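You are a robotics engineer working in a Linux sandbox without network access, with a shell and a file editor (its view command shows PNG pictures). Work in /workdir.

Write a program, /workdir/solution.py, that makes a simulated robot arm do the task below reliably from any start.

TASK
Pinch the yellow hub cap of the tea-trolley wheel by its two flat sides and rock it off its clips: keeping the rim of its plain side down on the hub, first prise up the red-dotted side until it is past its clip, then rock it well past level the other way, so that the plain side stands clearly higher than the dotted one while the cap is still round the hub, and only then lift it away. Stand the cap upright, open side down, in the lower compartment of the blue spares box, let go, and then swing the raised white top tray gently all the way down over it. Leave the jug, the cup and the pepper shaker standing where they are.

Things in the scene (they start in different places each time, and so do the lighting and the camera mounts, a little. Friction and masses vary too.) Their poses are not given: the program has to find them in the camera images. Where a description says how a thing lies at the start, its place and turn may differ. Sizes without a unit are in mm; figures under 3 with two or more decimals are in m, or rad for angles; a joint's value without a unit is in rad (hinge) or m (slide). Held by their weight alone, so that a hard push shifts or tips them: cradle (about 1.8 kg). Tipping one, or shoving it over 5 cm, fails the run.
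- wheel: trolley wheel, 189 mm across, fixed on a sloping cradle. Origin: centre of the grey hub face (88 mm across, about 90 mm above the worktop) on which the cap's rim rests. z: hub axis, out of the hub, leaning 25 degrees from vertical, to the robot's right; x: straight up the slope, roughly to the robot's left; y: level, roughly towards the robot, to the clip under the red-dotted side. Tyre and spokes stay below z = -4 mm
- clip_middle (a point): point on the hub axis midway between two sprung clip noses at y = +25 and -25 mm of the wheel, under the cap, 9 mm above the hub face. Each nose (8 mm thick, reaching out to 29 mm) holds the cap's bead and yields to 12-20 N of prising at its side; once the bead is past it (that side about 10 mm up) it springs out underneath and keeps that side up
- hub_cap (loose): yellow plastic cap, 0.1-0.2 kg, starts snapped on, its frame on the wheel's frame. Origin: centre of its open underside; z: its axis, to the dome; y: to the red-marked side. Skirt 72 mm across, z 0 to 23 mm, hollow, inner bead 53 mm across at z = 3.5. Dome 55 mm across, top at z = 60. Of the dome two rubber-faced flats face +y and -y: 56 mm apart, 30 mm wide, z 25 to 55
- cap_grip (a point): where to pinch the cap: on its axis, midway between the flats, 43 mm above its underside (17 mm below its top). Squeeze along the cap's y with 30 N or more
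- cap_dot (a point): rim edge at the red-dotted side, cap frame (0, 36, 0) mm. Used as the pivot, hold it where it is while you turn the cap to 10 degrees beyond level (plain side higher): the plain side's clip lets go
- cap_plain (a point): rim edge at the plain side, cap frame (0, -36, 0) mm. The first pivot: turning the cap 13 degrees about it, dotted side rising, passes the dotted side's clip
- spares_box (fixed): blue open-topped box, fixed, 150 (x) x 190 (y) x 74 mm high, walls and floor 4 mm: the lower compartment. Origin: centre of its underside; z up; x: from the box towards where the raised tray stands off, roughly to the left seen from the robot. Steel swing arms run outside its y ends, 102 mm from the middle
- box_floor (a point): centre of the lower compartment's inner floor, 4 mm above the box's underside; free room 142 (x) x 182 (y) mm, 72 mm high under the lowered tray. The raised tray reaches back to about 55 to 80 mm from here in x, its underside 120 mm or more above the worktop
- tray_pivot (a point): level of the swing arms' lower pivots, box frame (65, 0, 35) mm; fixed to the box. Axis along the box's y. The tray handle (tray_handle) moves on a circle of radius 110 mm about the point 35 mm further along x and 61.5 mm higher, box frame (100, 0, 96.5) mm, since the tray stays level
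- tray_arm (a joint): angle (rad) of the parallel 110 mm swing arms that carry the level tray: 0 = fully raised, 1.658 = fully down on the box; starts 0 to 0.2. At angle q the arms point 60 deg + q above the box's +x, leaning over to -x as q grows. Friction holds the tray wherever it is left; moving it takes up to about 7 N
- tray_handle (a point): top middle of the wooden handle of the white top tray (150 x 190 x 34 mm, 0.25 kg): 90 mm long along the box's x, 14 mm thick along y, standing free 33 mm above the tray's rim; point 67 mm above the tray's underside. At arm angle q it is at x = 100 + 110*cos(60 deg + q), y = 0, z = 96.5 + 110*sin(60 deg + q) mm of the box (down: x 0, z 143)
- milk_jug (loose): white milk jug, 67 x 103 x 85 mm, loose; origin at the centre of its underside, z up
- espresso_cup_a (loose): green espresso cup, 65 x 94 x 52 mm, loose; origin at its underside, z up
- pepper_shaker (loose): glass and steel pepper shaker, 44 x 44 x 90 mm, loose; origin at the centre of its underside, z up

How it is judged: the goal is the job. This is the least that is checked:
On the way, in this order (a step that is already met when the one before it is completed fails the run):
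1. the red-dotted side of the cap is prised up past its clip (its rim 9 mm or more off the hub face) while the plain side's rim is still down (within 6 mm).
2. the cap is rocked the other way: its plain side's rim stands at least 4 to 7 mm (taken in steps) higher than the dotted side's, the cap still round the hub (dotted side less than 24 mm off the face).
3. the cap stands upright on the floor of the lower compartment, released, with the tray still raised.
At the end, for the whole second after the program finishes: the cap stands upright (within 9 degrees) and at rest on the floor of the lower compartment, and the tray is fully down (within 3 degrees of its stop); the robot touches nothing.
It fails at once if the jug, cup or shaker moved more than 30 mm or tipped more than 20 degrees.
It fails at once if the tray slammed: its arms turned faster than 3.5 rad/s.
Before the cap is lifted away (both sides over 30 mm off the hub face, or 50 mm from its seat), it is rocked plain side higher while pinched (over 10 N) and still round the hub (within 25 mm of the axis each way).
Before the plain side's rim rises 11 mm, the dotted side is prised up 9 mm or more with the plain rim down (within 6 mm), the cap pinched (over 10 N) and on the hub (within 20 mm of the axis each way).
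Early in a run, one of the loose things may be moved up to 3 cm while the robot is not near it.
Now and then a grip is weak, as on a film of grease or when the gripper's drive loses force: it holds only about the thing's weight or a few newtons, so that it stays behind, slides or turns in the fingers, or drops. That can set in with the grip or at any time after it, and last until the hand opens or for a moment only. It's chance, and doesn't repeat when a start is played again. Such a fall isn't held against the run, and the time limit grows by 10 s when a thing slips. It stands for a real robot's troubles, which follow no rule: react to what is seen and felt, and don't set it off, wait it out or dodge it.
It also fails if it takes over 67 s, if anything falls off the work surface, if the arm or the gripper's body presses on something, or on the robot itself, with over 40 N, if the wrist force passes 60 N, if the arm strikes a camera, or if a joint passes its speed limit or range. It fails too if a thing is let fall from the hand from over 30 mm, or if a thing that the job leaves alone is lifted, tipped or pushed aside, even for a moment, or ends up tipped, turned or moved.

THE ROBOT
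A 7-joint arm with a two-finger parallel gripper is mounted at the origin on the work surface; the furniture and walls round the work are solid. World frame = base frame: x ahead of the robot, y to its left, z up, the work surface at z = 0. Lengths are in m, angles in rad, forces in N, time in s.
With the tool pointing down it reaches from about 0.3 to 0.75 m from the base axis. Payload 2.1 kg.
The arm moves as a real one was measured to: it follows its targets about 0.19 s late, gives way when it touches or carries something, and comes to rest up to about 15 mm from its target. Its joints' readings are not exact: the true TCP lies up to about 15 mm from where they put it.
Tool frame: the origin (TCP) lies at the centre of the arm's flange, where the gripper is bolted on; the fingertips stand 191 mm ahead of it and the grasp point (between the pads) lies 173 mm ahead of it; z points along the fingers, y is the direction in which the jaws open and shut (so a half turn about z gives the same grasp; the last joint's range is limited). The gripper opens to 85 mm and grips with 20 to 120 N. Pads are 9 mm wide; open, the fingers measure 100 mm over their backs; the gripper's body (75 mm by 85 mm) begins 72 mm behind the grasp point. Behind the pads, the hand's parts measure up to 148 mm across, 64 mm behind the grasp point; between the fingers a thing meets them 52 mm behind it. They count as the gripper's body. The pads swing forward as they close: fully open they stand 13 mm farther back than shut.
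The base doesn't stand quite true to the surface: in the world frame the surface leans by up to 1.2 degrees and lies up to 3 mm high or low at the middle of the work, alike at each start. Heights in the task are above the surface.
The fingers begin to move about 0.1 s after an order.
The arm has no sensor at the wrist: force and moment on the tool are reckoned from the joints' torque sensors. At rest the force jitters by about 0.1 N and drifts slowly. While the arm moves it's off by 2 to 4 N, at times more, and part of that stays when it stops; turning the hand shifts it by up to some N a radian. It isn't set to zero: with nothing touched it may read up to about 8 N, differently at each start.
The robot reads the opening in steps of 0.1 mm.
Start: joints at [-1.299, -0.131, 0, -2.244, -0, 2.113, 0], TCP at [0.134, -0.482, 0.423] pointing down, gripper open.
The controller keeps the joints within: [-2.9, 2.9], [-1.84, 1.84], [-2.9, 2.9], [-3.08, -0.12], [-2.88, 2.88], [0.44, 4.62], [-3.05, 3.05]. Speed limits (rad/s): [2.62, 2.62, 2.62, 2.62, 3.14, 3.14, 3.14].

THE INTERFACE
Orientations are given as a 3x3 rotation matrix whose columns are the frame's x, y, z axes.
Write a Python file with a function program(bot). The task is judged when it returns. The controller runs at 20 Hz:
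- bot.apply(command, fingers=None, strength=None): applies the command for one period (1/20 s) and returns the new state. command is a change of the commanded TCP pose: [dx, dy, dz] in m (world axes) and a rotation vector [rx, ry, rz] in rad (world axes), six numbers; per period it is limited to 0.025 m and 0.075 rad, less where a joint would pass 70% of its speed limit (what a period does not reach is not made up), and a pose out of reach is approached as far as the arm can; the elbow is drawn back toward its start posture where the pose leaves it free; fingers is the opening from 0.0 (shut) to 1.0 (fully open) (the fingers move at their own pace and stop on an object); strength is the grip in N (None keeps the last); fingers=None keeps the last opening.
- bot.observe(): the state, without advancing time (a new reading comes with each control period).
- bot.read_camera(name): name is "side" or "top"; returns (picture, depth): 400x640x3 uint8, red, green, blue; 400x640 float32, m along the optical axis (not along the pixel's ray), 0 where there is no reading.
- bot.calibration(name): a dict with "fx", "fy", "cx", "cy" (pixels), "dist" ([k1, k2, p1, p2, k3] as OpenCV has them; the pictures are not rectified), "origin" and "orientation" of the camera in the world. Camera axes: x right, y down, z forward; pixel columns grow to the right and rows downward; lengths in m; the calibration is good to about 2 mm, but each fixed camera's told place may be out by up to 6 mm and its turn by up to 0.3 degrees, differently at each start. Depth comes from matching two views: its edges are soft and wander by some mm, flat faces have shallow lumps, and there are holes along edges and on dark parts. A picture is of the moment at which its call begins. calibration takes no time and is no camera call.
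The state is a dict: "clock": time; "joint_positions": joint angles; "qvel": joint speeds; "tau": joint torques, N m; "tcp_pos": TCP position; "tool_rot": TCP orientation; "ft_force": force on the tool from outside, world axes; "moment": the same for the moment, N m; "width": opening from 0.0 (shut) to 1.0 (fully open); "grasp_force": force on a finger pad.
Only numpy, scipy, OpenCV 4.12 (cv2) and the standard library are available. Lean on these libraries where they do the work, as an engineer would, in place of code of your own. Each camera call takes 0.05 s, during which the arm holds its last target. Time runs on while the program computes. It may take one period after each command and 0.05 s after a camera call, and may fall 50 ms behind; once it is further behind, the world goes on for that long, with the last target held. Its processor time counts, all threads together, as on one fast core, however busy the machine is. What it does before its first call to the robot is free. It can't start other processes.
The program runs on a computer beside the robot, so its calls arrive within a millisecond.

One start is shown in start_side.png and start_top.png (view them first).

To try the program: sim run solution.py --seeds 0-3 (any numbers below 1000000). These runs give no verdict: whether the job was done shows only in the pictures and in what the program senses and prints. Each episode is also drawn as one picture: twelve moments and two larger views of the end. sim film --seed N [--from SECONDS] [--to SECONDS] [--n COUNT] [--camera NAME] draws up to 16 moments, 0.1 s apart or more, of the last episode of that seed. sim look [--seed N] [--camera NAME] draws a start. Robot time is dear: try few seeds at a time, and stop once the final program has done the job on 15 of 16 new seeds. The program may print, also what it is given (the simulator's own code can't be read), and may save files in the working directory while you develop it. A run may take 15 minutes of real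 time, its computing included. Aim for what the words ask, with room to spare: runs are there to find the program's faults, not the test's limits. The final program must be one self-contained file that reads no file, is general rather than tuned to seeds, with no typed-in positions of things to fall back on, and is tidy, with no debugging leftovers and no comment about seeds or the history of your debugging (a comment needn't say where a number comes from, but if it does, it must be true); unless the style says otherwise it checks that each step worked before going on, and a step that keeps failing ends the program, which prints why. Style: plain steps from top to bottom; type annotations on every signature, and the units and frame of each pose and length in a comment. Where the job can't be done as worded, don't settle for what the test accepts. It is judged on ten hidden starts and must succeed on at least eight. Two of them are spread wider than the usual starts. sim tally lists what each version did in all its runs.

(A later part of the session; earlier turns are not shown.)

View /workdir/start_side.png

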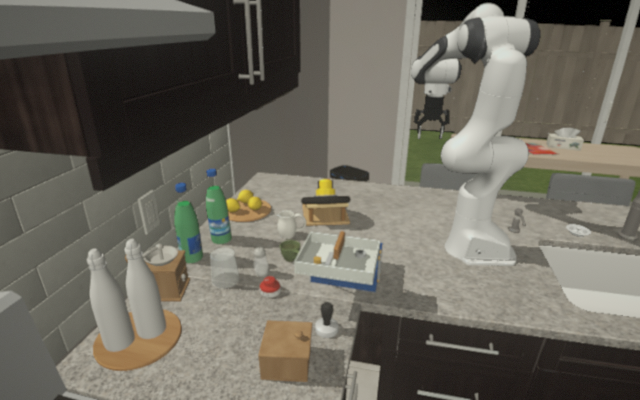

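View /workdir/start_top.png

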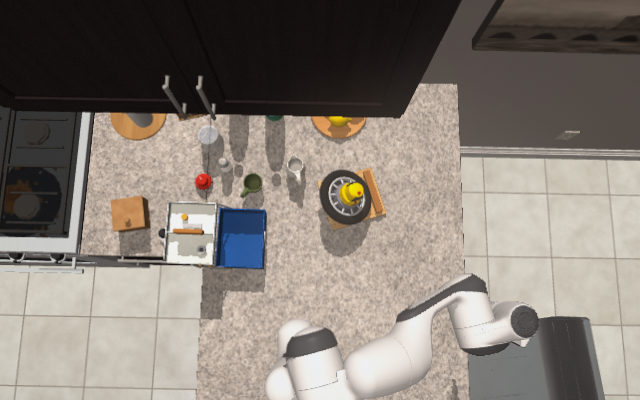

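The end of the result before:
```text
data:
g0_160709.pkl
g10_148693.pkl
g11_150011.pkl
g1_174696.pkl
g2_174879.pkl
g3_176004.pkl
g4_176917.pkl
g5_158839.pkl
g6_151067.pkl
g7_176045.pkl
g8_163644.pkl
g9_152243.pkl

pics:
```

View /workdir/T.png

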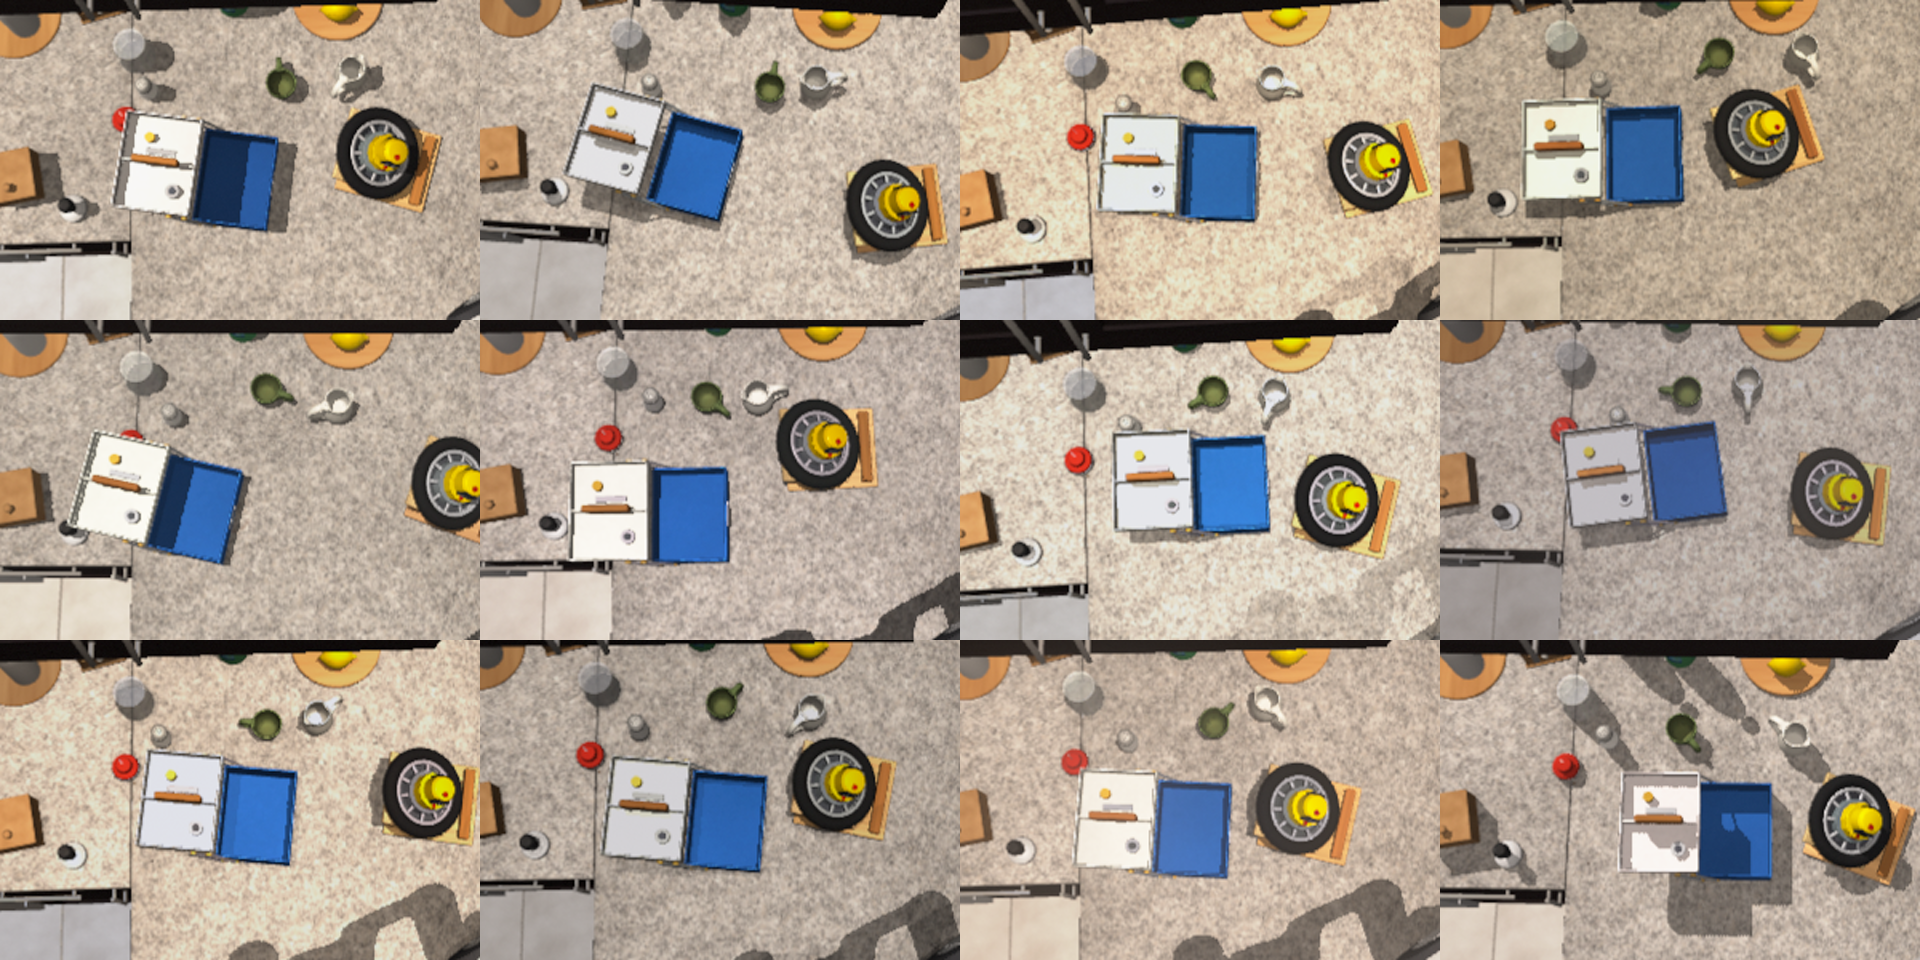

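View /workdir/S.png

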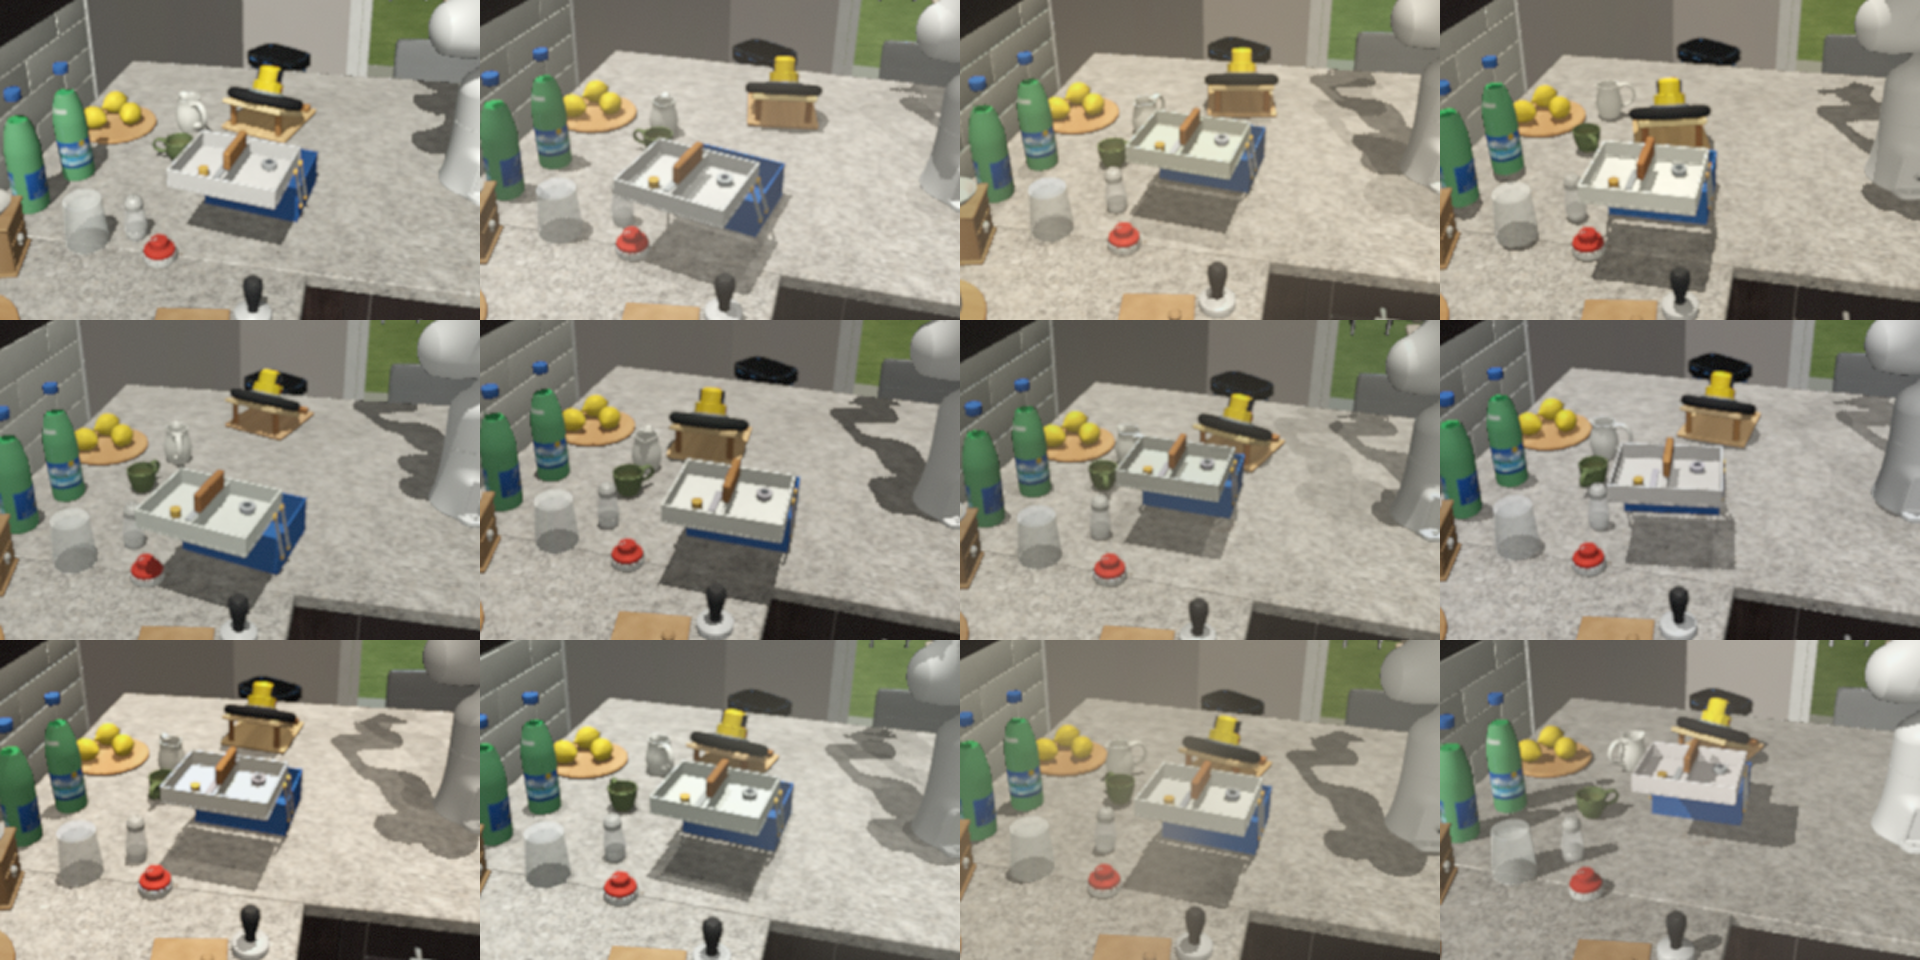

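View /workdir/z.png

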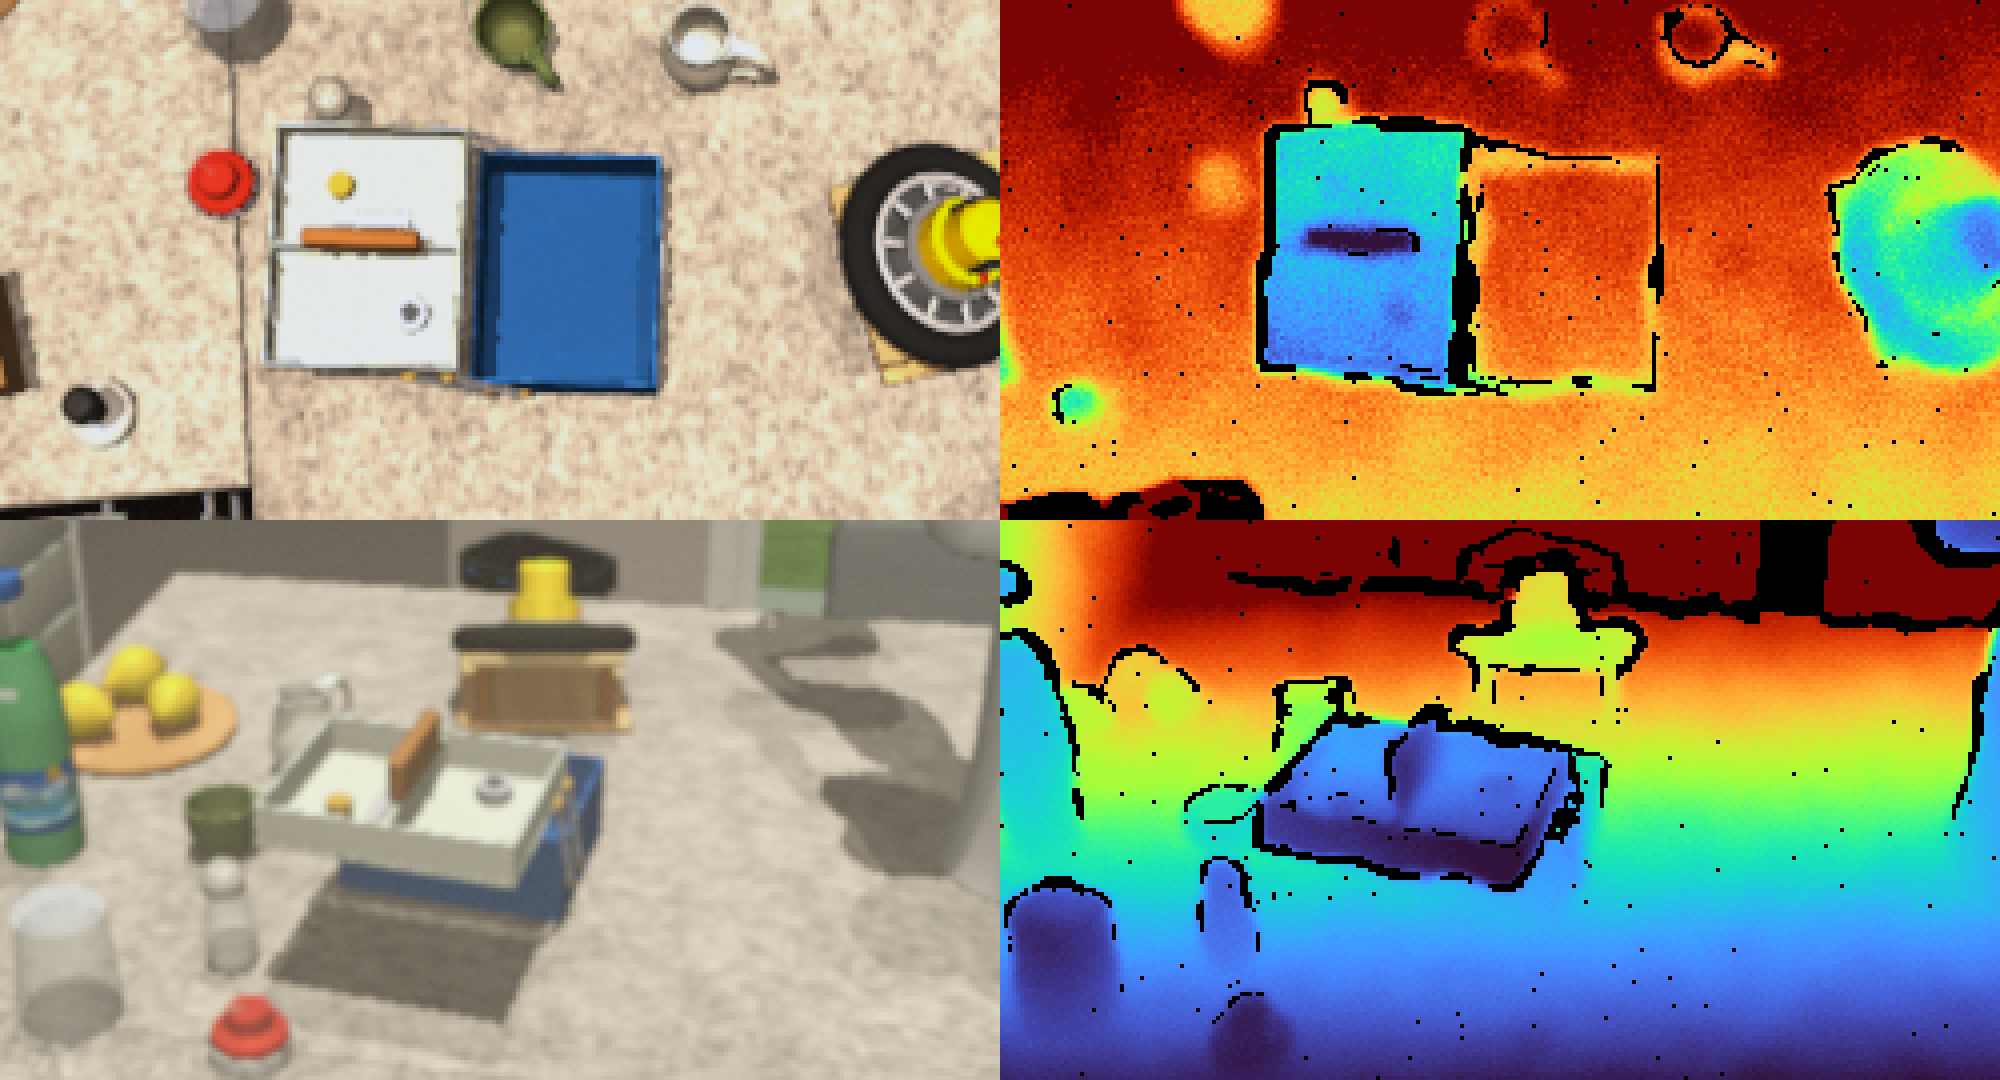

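```bash
cd /workdir; cat > v2.py <<'E'
import pickle,glob,cv2,numpy as np
np.set_printoptions(precision=4,suppress=True)
fs=sorted(glob.glob('data/g*.pkl'))
def cloud(dp,c):
    K=np.array([[c['fx'],0,c['cx']],[0,c['fy'],c['cy']],[0,0,1]])
    u,v=np.meshgrid(np.arange(640.),np.arange(400.))
    n=cv2.undistortPoints(np.stack([u,v],-1).reshape(-1,1,2),K,c['dist']).reshape(400,640,2)
    return (np.dstack([n,np.ones((400,640))])*dp[...,None])@c['orientation'].T+c['origin']
W=[];W2=[]
for f in fs:
    d=pickle.load(open(f,'rb'))
    for c in ('top','side'):
        P=cloud(d[c][0][1],d[c+'_cal']); im=d[c][0][0]
        m=(P[...,0]>0.2)&(P[...,0]<0.75)&(abs(P[...,1])<0.35)&(abs(P[...,2])<0.04)
        Q=P[m]; A=np.c_[Q[:,0]-0.5,Q[:,1],np.ones(len(Q))]; k=np.ones(len(Q),bool)
        for t in (0.02,0.01,0.007,0.007):
            w=np.linalg.lstsq(A[k],Q[k,2],rcond=None)[0]; r=Q[:,2]-A@w; k=abs(r)<t
        h=cv2.cvtColor(im,cv2.COLOR_RGB2HSV)
        y=(h[...,0]>20)&(h[...,0]<35)&(h[...,1]>150)&(P[...,2]>0.085)&(P[...,2]<0.2)&(P[...,1]<0.05)&(P[...,0]<0.7)
        dd=d[c][0][1]-d[c][1][1]
        print(c,w,round(r[k].std(),4),np.median(P[y],0),y.sum(),np.median(abs(dd[m])).round(4),end=' | ')
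        v,u=np.median(np.argwhere(y),0).astype(int)
        (W if c=='top' else W2).append(cv2.resize(im[v-40:v+40,u-45:u+35,::-1],None,fx=6,fy=6,interpolation=cv2.INTER_CUBIC))
    print()
cv2.imwrite('z.png',np.vstack([np.hstack(W[:4]),np.hstack(W[8:]),np.hstack(W2[:4])]))
E
python3 v2.py
```

View /workdir/z.png

```text
top [0.0106 0.0109 0.0057] 0.0037 [ 0.4635 -0.1753  0.1266] 375 0.005 | side [ 0.0127  0.0171 -0.005 ] 0.0028 [ 0.4655 -0.1579  0.1101] 165 0.0036 | 
top [0.0137 0.0138 0.0013] 0.0037 [ 0.3953 -0.2296  0.1261] 405 0.0049 | side [ 0.0068  0.0181 -0.007 ] 0.0027 [ 0.3937 -0.2088  0.1095] 134 0.0035 | 
top [0.009  0.0099 0.0018] 0.0037 [ 0.4415 -0.2461  0.1201] 430 0.0049 | side [0.0088 0.0062 0.0053] 0.0028 [ 0.4394 -0.2399  0.1238] 139 0.0035 | 
top [ 0.0073  0.0165 -0.0055] 0.0036 [ 0.4997 -0.0585  0.1246] 394 0.0047 | side [0.0122 0.0136 0.0036] 0.0029 [ 0.5015 -0.0551  0.1242] 211 0.0035 | 
top [0.0079 0.0137 0.001 ] 0.0036 [ 0.4644 -0.3119  0.1254] 411 0.0047 | side [ 0.0073  0.0175 -0.0064] 0.0028 [ 0.4575 -0.3018  0.1055] 99 0.0036 | 
top [0.0071 0.0098 0.0061] 0.0037 [ 0.5303 -0.0989  0.1287] 376 0.0048 | side [0.0091 0.0088 0.0112] 0.0027 [ 0.5253 -0.0773  0.1326] 206 0.0036 | 
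top [0.0073 0.009  0.001 ] 0.0037 [ 0.422  -0.1755  0.1263] 386 0.0049 | side [ 0.0073  0.0136 -0.0038] 0.0028 [ 0.4317 -0.1652  0.1109] 140 0.0033 | 
top [0.0141 0.0082 0.005 ] 0.0037 [ 0.4291 -0.219   0.1333] 380 0.0048 | side [0.0115 0.0133 0.0038] 0.0027 [ 0.421  -0.1974  0.1207] 152 0.0034 | 
top [0.0081 0.0088 0.0054] 0.0037 [ 0.4691 -0.2722  0.1286] 408 0.0049 | side [0.0071 0.0142 0.0015] 0.0028 [ 0.4696 -0.2617  0.1172] 154 0.0034 | 
top [ 0.0147  0.0117 -0.001 ] 0.0036 [ 0.4835 -0.1517  0.1214] 388 0.0047 | side [0.0085 0.0113 0.0039] 0.0026 [ 0.4793 -0.1348  0.1229] 157 0.0033 | 
top [0.0098 0.0158 0.0016] 0.0036 [ 0.4369 -0.116   0.1282] 381 0.0049 | side [ 0.0085  0.0134 -0.0042] 0.0026 [ 0.4342 -0.1039  0.1149] 157 0.0032 | 
top [ 0.009   0.0082 -0.0004] 0.0036 [ 0.4327 -0.2391  0.1257] 427 0.0048 | side [0.0094 0.0137 0.0022] 0.0028 [ 0.4509 -0.2281  0.1182] 137 0.0033 |
```

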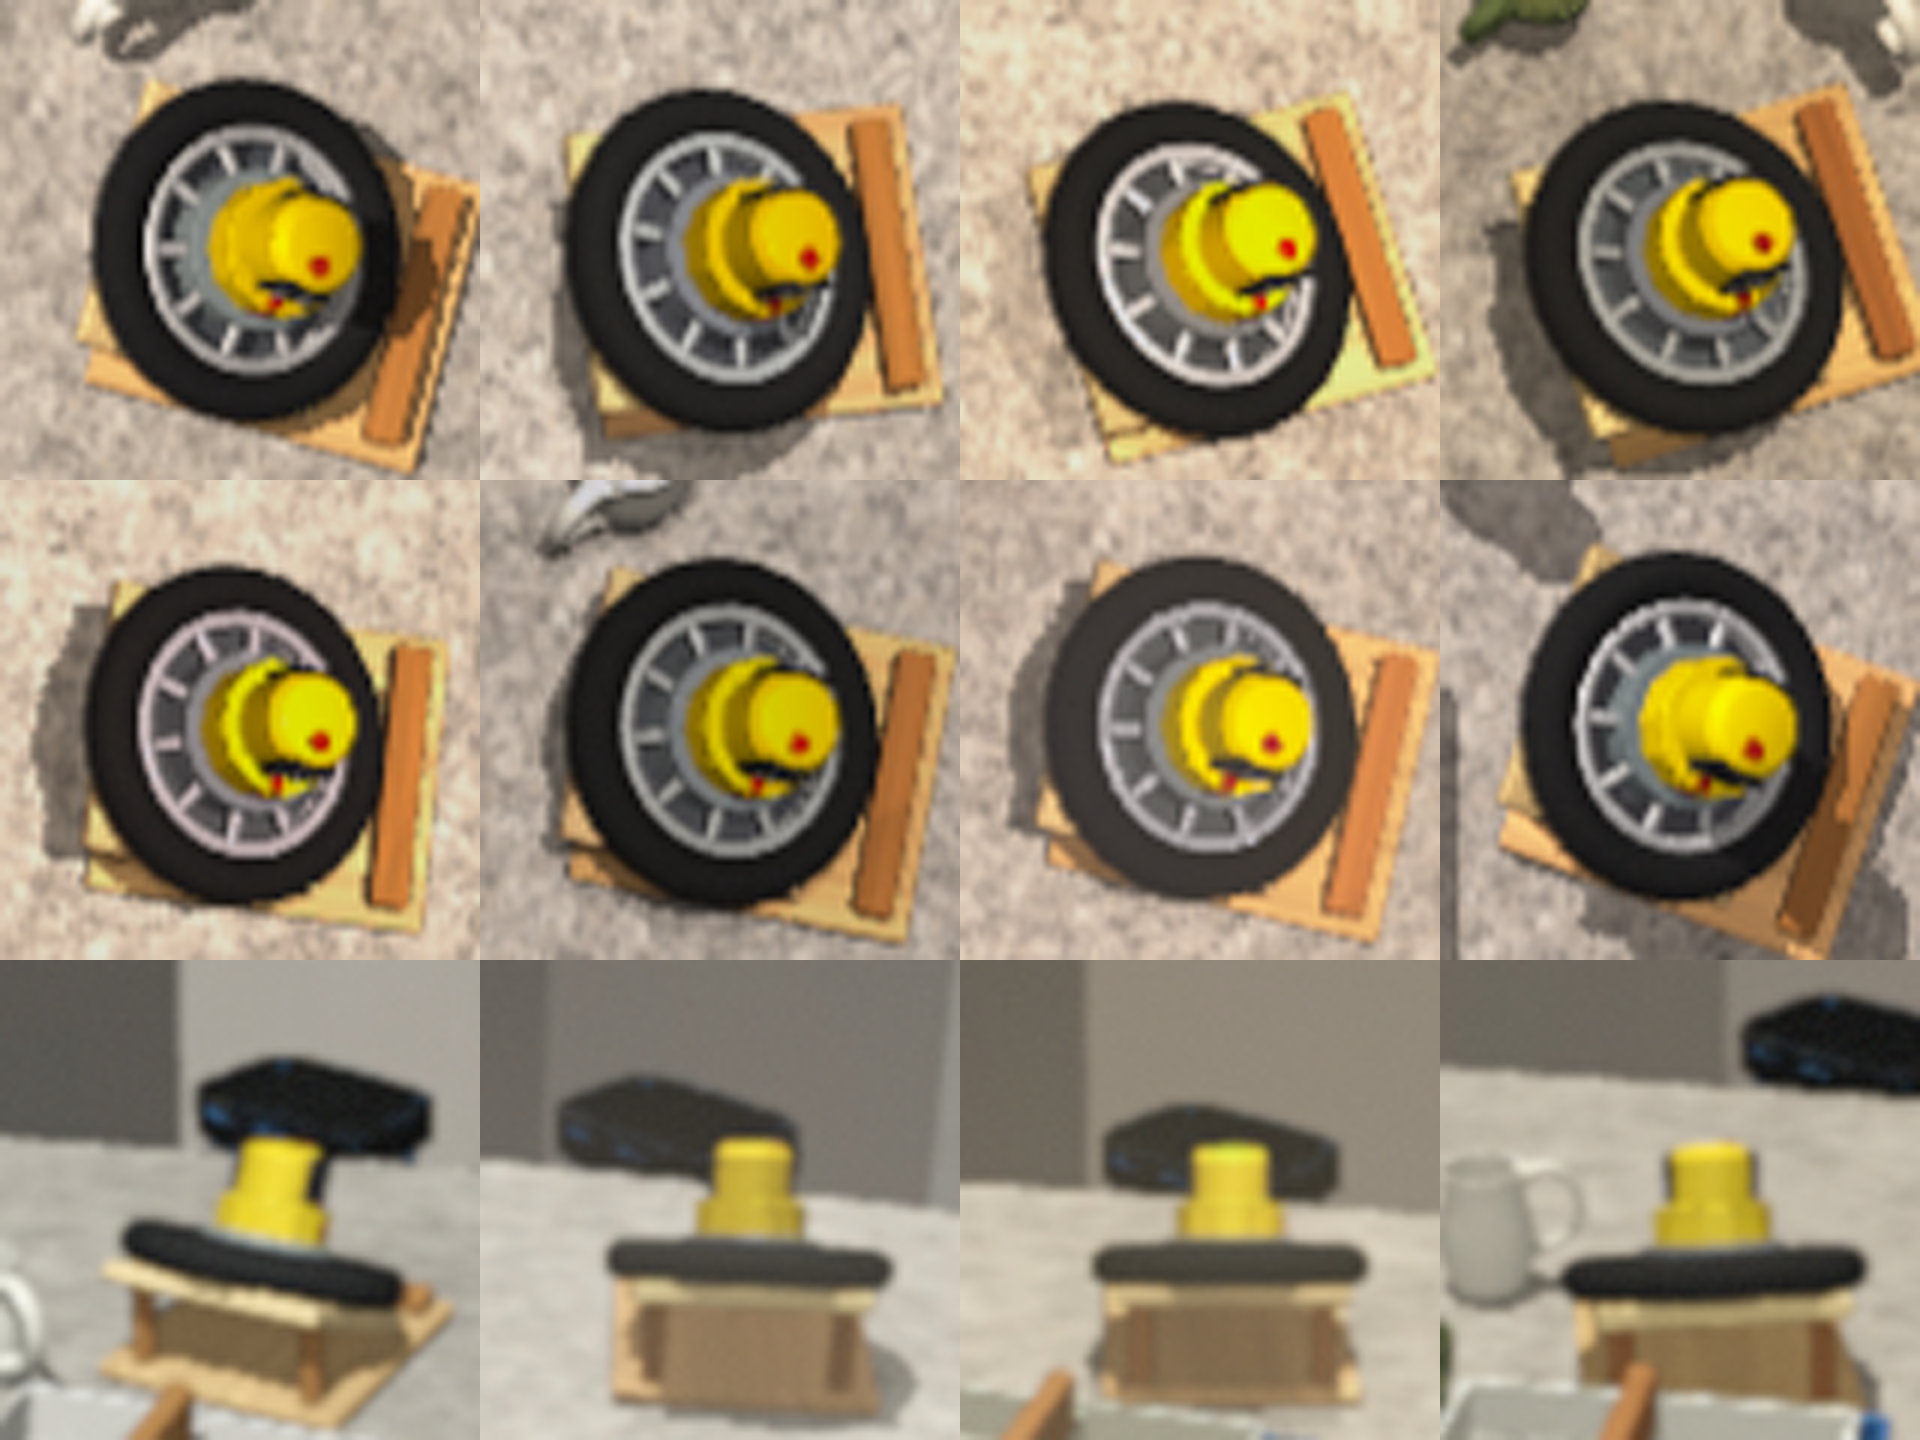

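```bash
cd /workdir; cat > per.py <<'E'
from __future__ import annotations
import cv2, numpy as np
from scipy.optimize import least_squares
from scipy.ndimage import map_coordinates
from scipy.spatial.transform import Rotation
def rot(v): return Rotation.from_rotvec(v).as_matrix()
def unit(v): return v/np.linalg.norm(v,axis=-1,keepdims=True)
class View:
    def __init__(s,shots,c):
        s.rgb=np.mean([p for p,_ in shots],0).astype(np.float32)
        D=np.array([d for _,d in shots]); n=(D>0).sum(0); s.depth=D.sum(0)/np.maximum(n,1)
        s.c=c; s.o=np.array(c['origin']); s.R=np.array(c['orientation'])
        s.K=np.array([[c['fx'],0,c['cx']],[0,c['fy'],c['cy']],[0,0,1]])
        u,v=np.meshgrid(np.arange(640.),np.arange(400.))
        n=cv2.undistortPoints(np.stack([u,v],-1).reshape(-1,1,2),s.K,c['dist']).reshape(400,640,2)
        s.rays=np.dstack([n,np.ones((400,640))])@s.R.T
        s.P=s.rays*s.depth[...,None]+s.o
        s.hsv=cv2.cvtColor(s.rgb/255,cv2.COLOR_RGB2HSV)
    def project(s,p):
        q=(np.atleast_2d(p)-s.o)@s.R
        return cv2.projectPoints(q,np.zeros(3),np.zeros(3),s.K,s.c['dist'])[0][:,0]
def table(v):
    P=v.P[::2,::2].reshape(-1,3); Q=P[(P[:,0]>0.2)&(P[:,0]<0.75)&(abs(P[:,1])<0.4)&(abs(P[:,2])<0.04)]
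    A=np.c_[Q[:,:2],np.ones(len(Q))]; k=np.ones(len(Q),bool)
    for t in (0.02,0.01,0.007,0.007):
        w=np.linalg.lstsq(A[k],Q[k,2],rcond=None)[0]; k=abs(Q[:,2]-A@w)<t
    return w
def find_edges(img,px,nrm,reach):
    t=np.arange(-reach,reach+.01,0.25); S=px[:,None]+t[None,:,None]*nrm[:,None]
    f=lambda d: map_coordinates(img,[(S+d*nrm[:,None])[...,1],(S+d*nrm[:,None])[...,0]],order=1)
    g=f(0.75)-f(-0.75); i=g.argmax(1); m=g.max(1)
    w=np.clip(g-0.6*m[:,None],0,None)*(abs(t[None]-t[i][:,None])<1.6)
    off=(w*t).sum(1)/np.maximum(w.sum(1),1e-9)
    return px+off[:,None]*nrm,m*(i>0)*(i<len(t)-1)
def fit_outline(v,model,x0,reaches):
    x=np.array(x0,float)
    for reach in reaches:
        T=[]
        for img,pts,out,thr in model(x):
            px=v.project(pts); n=unit(v.project(pts+1e-3*out)-px)
            e,m=find_edges(img,px,n,reach); T.append((e,n,m>thr))
        res=lambda y: np.concatenate([((v.project(p[1])-e)*n).sum(1)[k] for p,(e,n,k) in zip(model(y),T)])
        r=least_squares(res,x,loss='cauchy',f_scale=0.1*reach+0.1,x_scale='jac',max_nfev=10); x=r.x
    return x,r.fun,T
def wheel_pose(w,x,h=0.090):
    up=unit(np.array([-w[0],-w[1],1.])); B=rot(np.cross([0,0,1.],up))
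    R=B@rot([0,0,np.pi/2+x[2]])@rot([0,-np.radians(25),0])
    return np.array([x[0],x[1],w@[x[0],x[1],1]+h]),R
def tube(v,p,R,Rad,r,z,a,sign):
    e=np.c_[np.cos(a),np.sin(a),0*a]@R.T; t=np.cross(R[:,2],e); c=p+Rad*e+z*R[:,2]
    n=unit(np.cross(t,c-v.o)); n*=np.sign((n*e).sum(1))[:,None]*sign
    return c+r*n,n
E
cat > t1.py <<'E'
from per import *
import glob,pickle
np.set_printoptions(precision=4,suppress=True)
W=[]
for f in sorted(glob.glob('data/g*.pkl')):
    d=pickle.load(open(f,'rb')); v=View(d['top'],d['top_cal']); w=table(v); h=v.hsv; P=v.P
    y=(h[...,0]>40)&(h[...,0]<70)&(h[...,1]>.6)&(P[...,2]>0.085)&(P[...,2]<0.2)&(P[...,1]<0.05)&(P[...,0]<0.7)
    c=np.median(P[y],0)
    L=np.log(v.rgb.max(2)+20); Y=(np.minimum(v.rgb[...,0],v.rgb[...,1]*1.3)-v.rgb[...,2])/(v.rgb[...,0]+30)
    a=np.radians(np.arange(0,360,4.)); a2=np.radians(np.arange(-115,116,4.))
    def model(x):
        s=np.r_[x[3:],[0.0815,0.013,-0.017,0.066,-0.006,.0275,.058,0.036][len(x)-3:]]
        p,R=wheel_pose(w,x)
        return [(L,*tube(v,p,R,s[0],0.013,s[2],a,1),.2),(L,*tube(v,p,R,s[3],0,s[4],a2,-1),.2),
         (-Y,*tube(v,p,R,s[5],0,0.058,np.radians(np.arange(130,230,5.)),1),.15),(-Y,*tube(v,p,R,s[7],0,0.0,np.radians(np.arange(-70,70,5.)),1),.15)]
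    x,r,T=fit_outline(v,model,[c[0],c[1]+.018,0],(5,4,3,2))
    x,r,T=fit_outline(v,model,np.r_[x,0.0815,0.013,-0.017,0.066,-0.006,.0275,.058,0.036],(2,2))
    print(x[:2],np.degrees(x[2]).round(1),x[3:],np.median(abs(r)).round(2),len(r))
    p,R=wheel_pose(w,x); u0,v0=(v.project(p)[0]-[36,40]).astype(int)
    im=cv2.resize(v.rgb[v0:v0+80,u0:u0+80,::-1].astype(np.uint8),None,fx=6,fy=6,interpolation=cv2.INTER_CUBIC)
    for m in model(x):
        for q in v.project(m[1]): cv2.circle(im,tuple(np.int32((q-[u0,v0]+.5)*6)),1,(0,255,0),-1)
    for s in (-1,1):
        q=v.project(p+np.array([[-.125,-.08,-.01],[-.125,.08,-.01]])@R.T); q=np.int32((q-[u0,v0]+.5)*6); cv2.line(im,tuple(q[0]),tuple(q[1]),(255,0,0))
    W.append(im)
cv2.imwrite('z.png',np.vstack([np.hstack(W[i:i+4]) for i in (0,4,8)]))
E
python3 t1.py
```

View /workdir/z.png

```text
[ 0.4701 -0.1738] -17.9 [    0.0802 -8442.2027    -0.0186     0.0682    -0.0119     0.0248
     0.058      0.0353] 0.08 196
[ 0.3968 -0.2261] 13.6 [ 0.0815  0.013  -0.017   0.066  -0.006   0.0275  0.058   0.036 ] 0.49 196
[ 0.442 -0.243] 10.0 [ 0.0807 -3.9995 -0.0188  0.0681 -0.0114  0.0257  0.058   0.0349] 0.08 196
[ 0.5018 -0.0537] 19.1 [ 0.0815  0.013  -0.017   0.066  -0.006   0.0275  0.058   0.036 ] 0.41 196
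[ 0.4688 -0.3109] -19.7 [ 0.0815  0.013  -0.017   0.066  -0.006   0.0275  0.058   0.036 ] 0.36 196
[ 0.5331 -0.0973] 2.6 [    0.0804 31608.9789    -0.0199     0.0682    -0.0113     0.0243
     0.058      0.035 ] 0.11 196
[ 0.4279 -0.1738] -18.1 [   0.0799 8683.0774   -0.0185    0.0679   -0.0108    0.0242    0.058
    0.034 ] 0.07 196
[ 0.4319 -0.2159] -5.7 [    0.0809 -2265.3771    -0.0191     0.0677    -0.0107     0.0242
     0.058      0.0349] 0.09 196
[ 0.4736 -0.2694] -10.4 [ 0.0802 -3.816  -0.0185  0.0679 -0.0099  0.026   0.058   0.0339] 0.1 196
[ 0.4892 -0.1496] -11.1 [   0.0808 8767.5801   -0.0194    0.0684   -0.0106    0.0254    0.058
    0.0346] 0.09 196
[ 0.4414 -0.1113] -17.3 [ 0.0807  0.013  -0.0179  0.0677 -0.0088  0.0244  0.058   0.0341] 0.11 196
[ 0.4376 -0.2373] -20.3 [   0.0803 6103.0829   -0.0195    0.0681   -0.0118    0.025     0.058
    0.0358] 0.09 196
```

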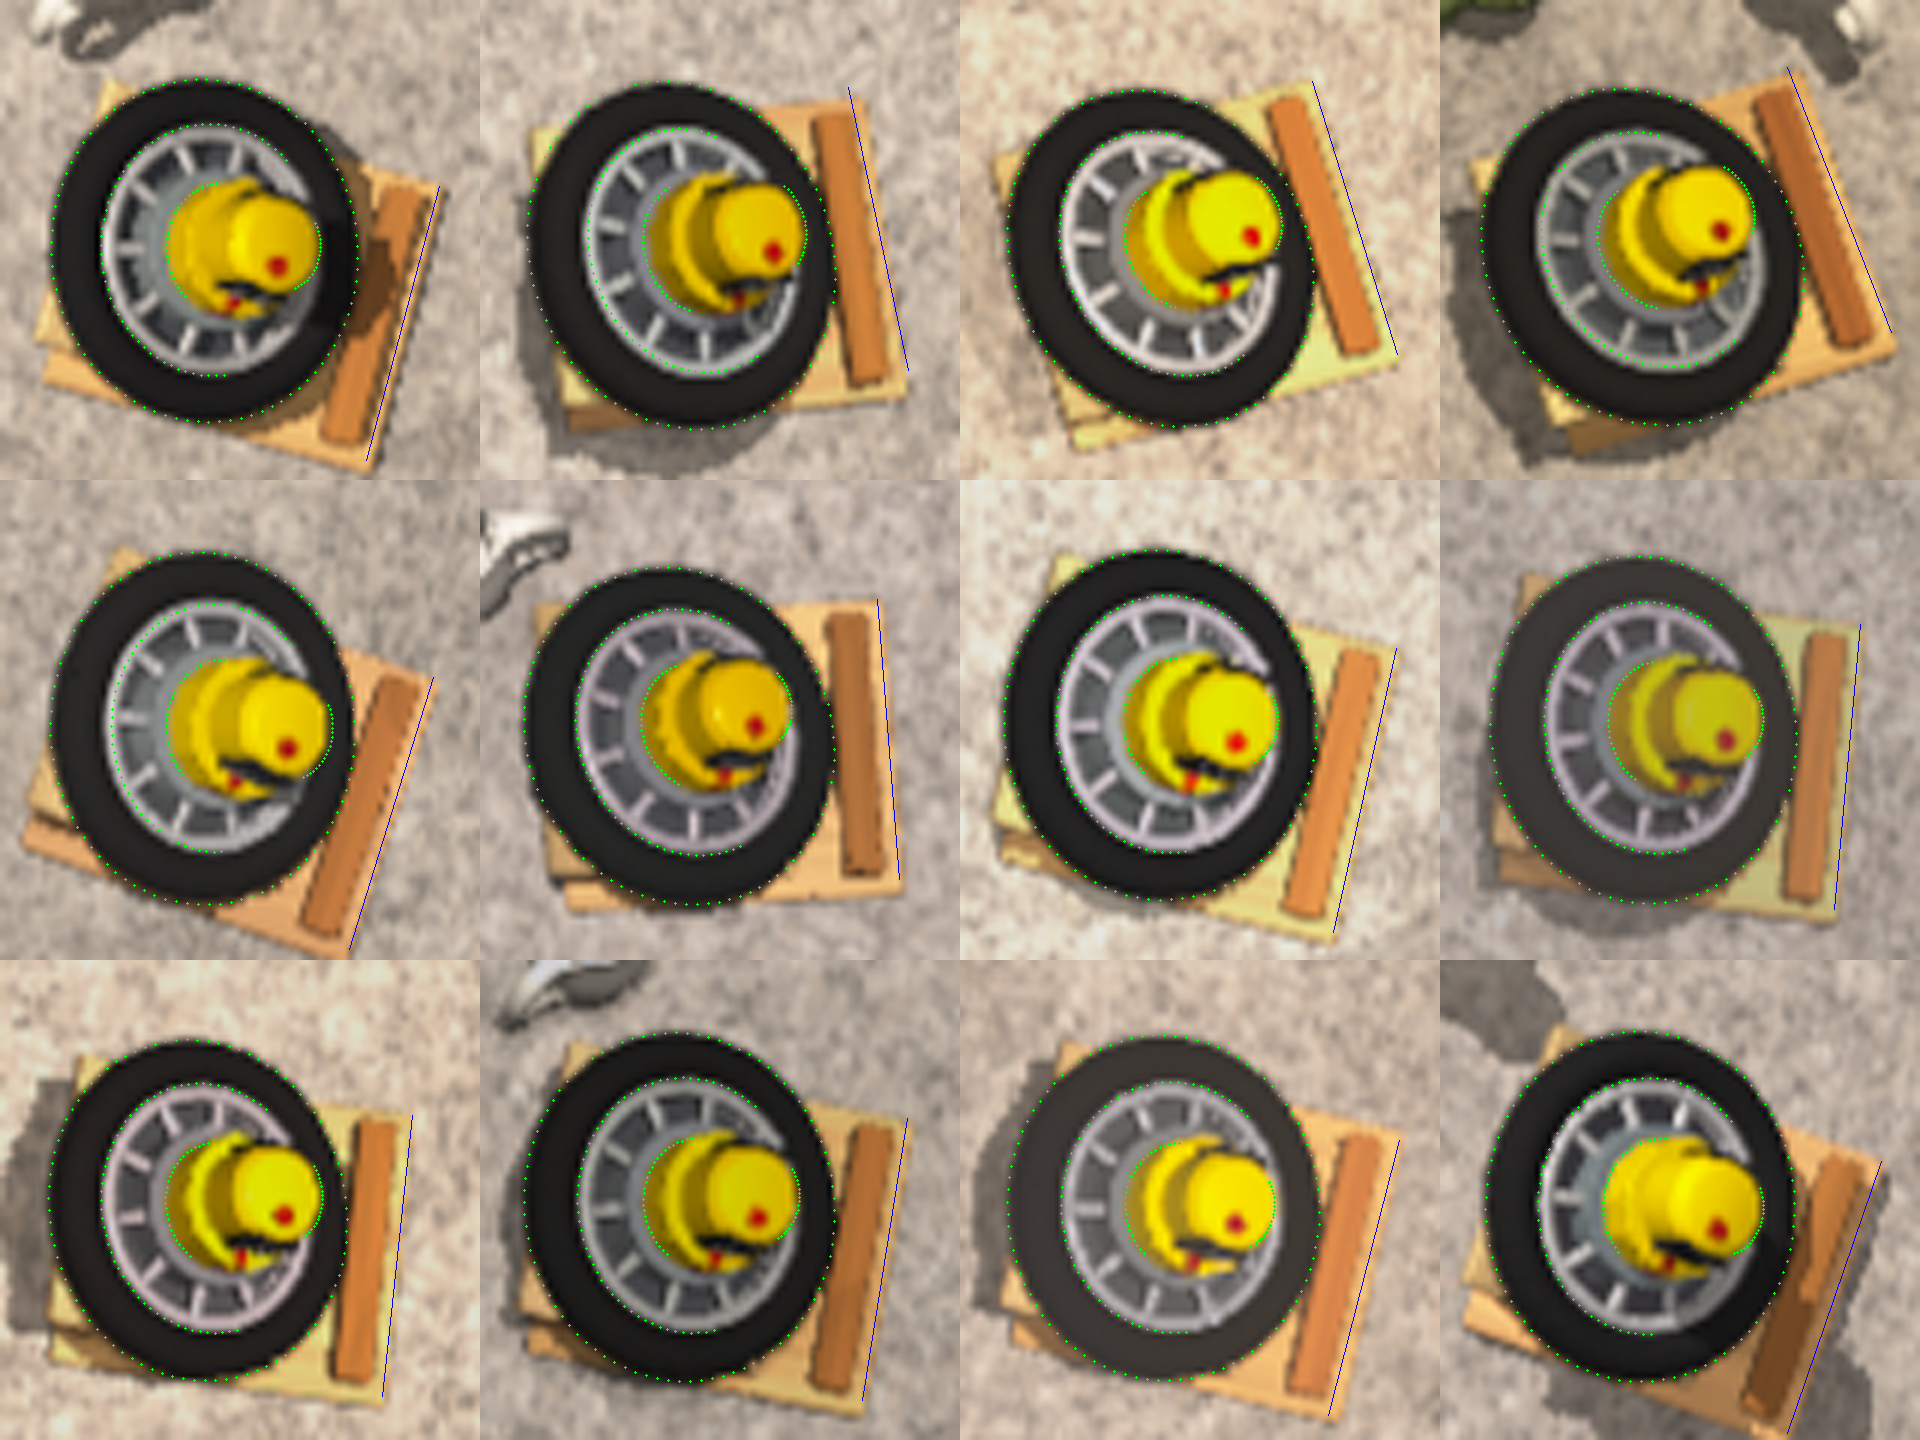

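```bash
cd /workdir; cat >> per.py <<'E'
def find_wheel(v,w):
    h=v.hsv; P=v.P
    y=(h[...,0]>40)&(h[...,0]<70)&(h[...,1]>.6)&(P[...,2]>0.085)&(P[...,2]<0.2)&(P[...,1]<0.05)&(P[...,0]<0.7)
    c=np.median(P[y],0)
    L=np.log(v.rgb.max(2)+20); Y=(np.minimum(v.rgb[...,0],v.rgb[...,1]*1.3)-v.rgb[...,2])/(v.rgb[...,0]+30)
    a=np.radians(np.arange(0,360,4.)); a2=np.radians(np.arange(-115,116,4.))
    def model(x):
        p,R=wheel_pose(w,x)
        return [(L,*tube(v,p,R,.0804,0.013,-.019,a,1),.2),(L,*tube(v,p,R,.068,0,-.011,a2,-1),.2),
         (-Y,*tube(v,p,R,.025,0,0.058,np.radians(np.arange(130,230,5.)),1),.15),(-Y,*tube(v,p,R,.0348,0,0.0,np.radians(np.arange(-70,70,5.)),1),.15)]
    x,r,T=fit_outline(v,model,[c[0],c[1],0],(5,4,3,2))
    return wheel_pose(w,x)
E
cat per.py > e1.py; cat >> e1.py <<'E'
import pickle,os
def program(bot):
    log=[];pics=[]
    cal={c:bot.calibration(c) for c in ('top','side')}
    def snap(tag):
        pics.append((tag,bot.observe(),{c:[bot.read_camera(c) for _ in range(2)] for c in cal}))
    snap('start')
    v=View(pics[0][2]['top'],cal['top']); w=table(v); p,R=find_wheel(v,w)
    s=bot.observe(); C=[s['tcp_pos'].copy(),s['tool_rot'].copy()]
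    print(s['clock'],p,R)
    def go(P,Rt,T,wait=1.0):
        p0,R0=C; n=int(T*20); rv=Rotation.from_matrix(Rt@R0.T).as_rotvec()
        for i in range(1,n+1+int(wait*20)):
            u=min(1,i/n); u=u*u*(3-2*u); pn=p0+u*(P-p0); Rn=rot(u*rv)@R0
            s=bot.apply(np.r_[pn-C[0],Rotation.from_matrix(Rn@C[1].T).as_rotvec()]); C[:]=pn,Rn; log.append((s,pn,Rn))
        print(s['clock'],(s['tcp_pos']-P).round(4),np.degrees(Rotation.from_matrix(s['tool_rot']@Rt.T).as_rotvec()).round(2),s['ft_force'].round(1),s['moment'].round(2),s['joint_positions'].round(2))
    Rt=R@np.diag([-1,1,-1.])
    at=lambda h,x=0,y=0: p+R@[x,y,h+0.173]
    go(at(0.16),Rt,2.5); snap('a')
    go(at(0.10),Rt,1); snap('b')
    for i in range(20): s=bot.apply(np.zeros(6),0.0); log.append((s,*C))
    snap('c')
    for i in range(20): s=bot.apply(np.zeros(6),1.0); log.append((s,*C))
    for d in ((.003,0),(.006,0),(0,0),(0,.003),(0,.006),(0,0)):
        go(at(0.10,*d),Rt,0.2,0.8)
    pickle.dump(dict(log=log,pics=pics,cal=cal,p=p,R=R,w=w),open('data/e1_%d.pkl'%len(os.listdir('data')),'wb'))
E
sim run e1.py --seeds 0-1; ls data pics
```

```text
seed 0: ran (15.72 s, 0.12 s of it while the program computed)
  peaks (forces smoothed over 0.04 s; joint_speed as a share of its limit): {'wrist_N': 0.49, 'joint_speed': 0.18}
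  printed:
    0.325 [ 0.46952447 -0.31154813  0.08668788] [[ 0.31912908 -0.93419903 -0.15946413]
     [ 0.84104311  0.35672597 -0.40668546]
     [ 0.43681016 -0.00433106  0.89954329]]
    3.825 [-0.0048  0.0047 -0.0024] [-1.62  0.39  1.01] [ 5.2  0.9 -2.7] [-0.53 -0.49 -0.15] [-1.02  0.27  0.16 -1.81  0.34  1.85  0.93]
    6.025 [-0.0006  0.0007  0.0006] [-0.16  1.09  1.16] [ 4.  -0.1 -1.6] [-0.68 -0.37 -0.2 ] [-0.98  0.32  0.16 -1.88  0.36  1.94  0.93]
    9.425 [ 0.0001 -0.0002 -0.001 ] [-0.1   1.07  1.18] [ 4.   0.2 -1.7] [-0.64 -0.38 -0.18] [-0.96  0.32  0.15 -1.88  0.37  1.94  0.93]
    10.425 [ 0.0008 -0.0011 -0.0023] [-0.04  1.02  1.32] [ 4.6 -1.  -0.9] [-0.79 -0.5  -0.28] [-0.96  0.32  0.15 -1.88  0.37  1.94  0.93]
    11.425 [-0.0003  0.0008  0.0001] [-0.11  1.13  0.9 ] [ 4.6  0.6 -0.8] [-0.54 -0.5  -0.18] [-0.96  0.32  0.14 -1.88  0.37  1.94  0.93]
    12.425 [ 0.0018 -0.0003 -0.0007] [-0.05  1.21  0.85] [ 5.6  0.6 -1.5] [-0.57 -0.63 -0.23] [-0.96  0.32  0.14 -1.88  0.37  1.94  0.93]
    13.425 [ 0.0031 -0.0012 -0.0024] [0.1  1.4  0.76] [ 6.2  0.5 -1.2] [-0.57 -0.76 -0.25] [-0.96  0.32  0.14 -1.88  0.37  1.94  0.93]
    14.425 [-0.0016  0.0014 -0.0023] [-0.04  1.32  0.81] [ 5.6  0.7 -1.3] [-0.54 -0.66 -0.22] [-0.96  0.32  0.14 -1.88  0.37  1.95  0.93]
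seed 1: ran (15.72 s, 0.12 s of it while the program computed)
  peaks (forces smoothed over 0.04 s; joint_speed as a share of its limit): {'wrist_N': 0.78, 'joint_speed': 0.15}
  printed:
    0.3167 [ 0.50214557 -0.05470701  0.08322587] [[-0.25380749 -0.96099174  0.10989376]
     [ 0.86430938 -0.27633031 -0.42025093]
     [ 0.43422465 -0.01168062  0.90072888]]
    3.8167 [-0.0055  0.0013 -0.0032] [-1.68 -0.26  0.7 ] [ 0.1 -2.2 -3.6] [-0.43 -0.18  0.02] [-0.65  0.19  0.27 -1.93  0.29  1.84  0.78]
    6.0167 [-0.0004 -0.0001  0.0001] [-0.83  1.29  0.37] [ 0.4 -3.2 -0.9] [-0.7  -0.24  0.05] [-0.53  0.22  0.19 -2.01  0.33  1.93  0.78]
    9.4167 [ 0.0012 -0.0005 -0.0023] [-0.86  1.39  0.18] [ 0.  -3.5 -0.8] [-0.71 -0.21  0.04] [-0.47  0.22  0.13 -2.01  0.34  1.93  0.78]
    10.4167 [ 0.0027 -0.0011 -0.0037] [-0.8   1.39  0.26] [-0.3 -3.9 -1.2] [-0.71 -0.2  -0.01] [-0.46  0.22  0.12 -2.01  0.34  1.93  0.78]
    11.4167 [-0.0001  0.     -0.0013] [-0.86  1.33  0.07] [ 1.5 -3.5 -2. ] [-0.62 -0.3   0.11] [-0.46  0.22  0.11 -2.01  0.34  1.93  0.78]
    12.4167 [ 0.0023 -0.0007 -0.0013] [-0.89  1.27  0.08] [ 1.3 -4.4 -2.5] [-0.63 -0.31  0.11] [-0.46  0.22  0.11 -2.01  0.34  1.93  0.77]
    13.4167 [ 0.0036 -0.0012 -0.0028] [-0.83  1.38  0.12] [ 1.  -3.7 -2.2] [-0.63 -0.29  0.08] [-0.46  0.22  0.1  -2.02  0.34  1.93  0.77]
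    14.4167 [-0.0011  0.0003 -0.0028] [-0.79  1.36  0.42] [ 0.9 -3.3 -3.9] [-0.51 -0.29  0.07] [-0.45  0.22  0.1  -2.02  0.34  1.93  0.77]
seed 0 drawn, picture: /workdir/pics/film_14_0.png
seed 1 drawn, picture: /workdir/pics/film_14_1.png
2 run
data:
e1_12.pkl
e1_13.pkl
g0_160709.pkl
g10_148693.pkl
g11_150011.pkl
g1_174696.pkl
g2_174879.pkl
g3_176004.pkl
g4_176917.pkl
g5_158839.pkl
g6_151067.pkl
g7_176045.pkl
g8_163644.pkl
g9_152243.pkl

pics:
film_14_0.png
film_14_1.png
```

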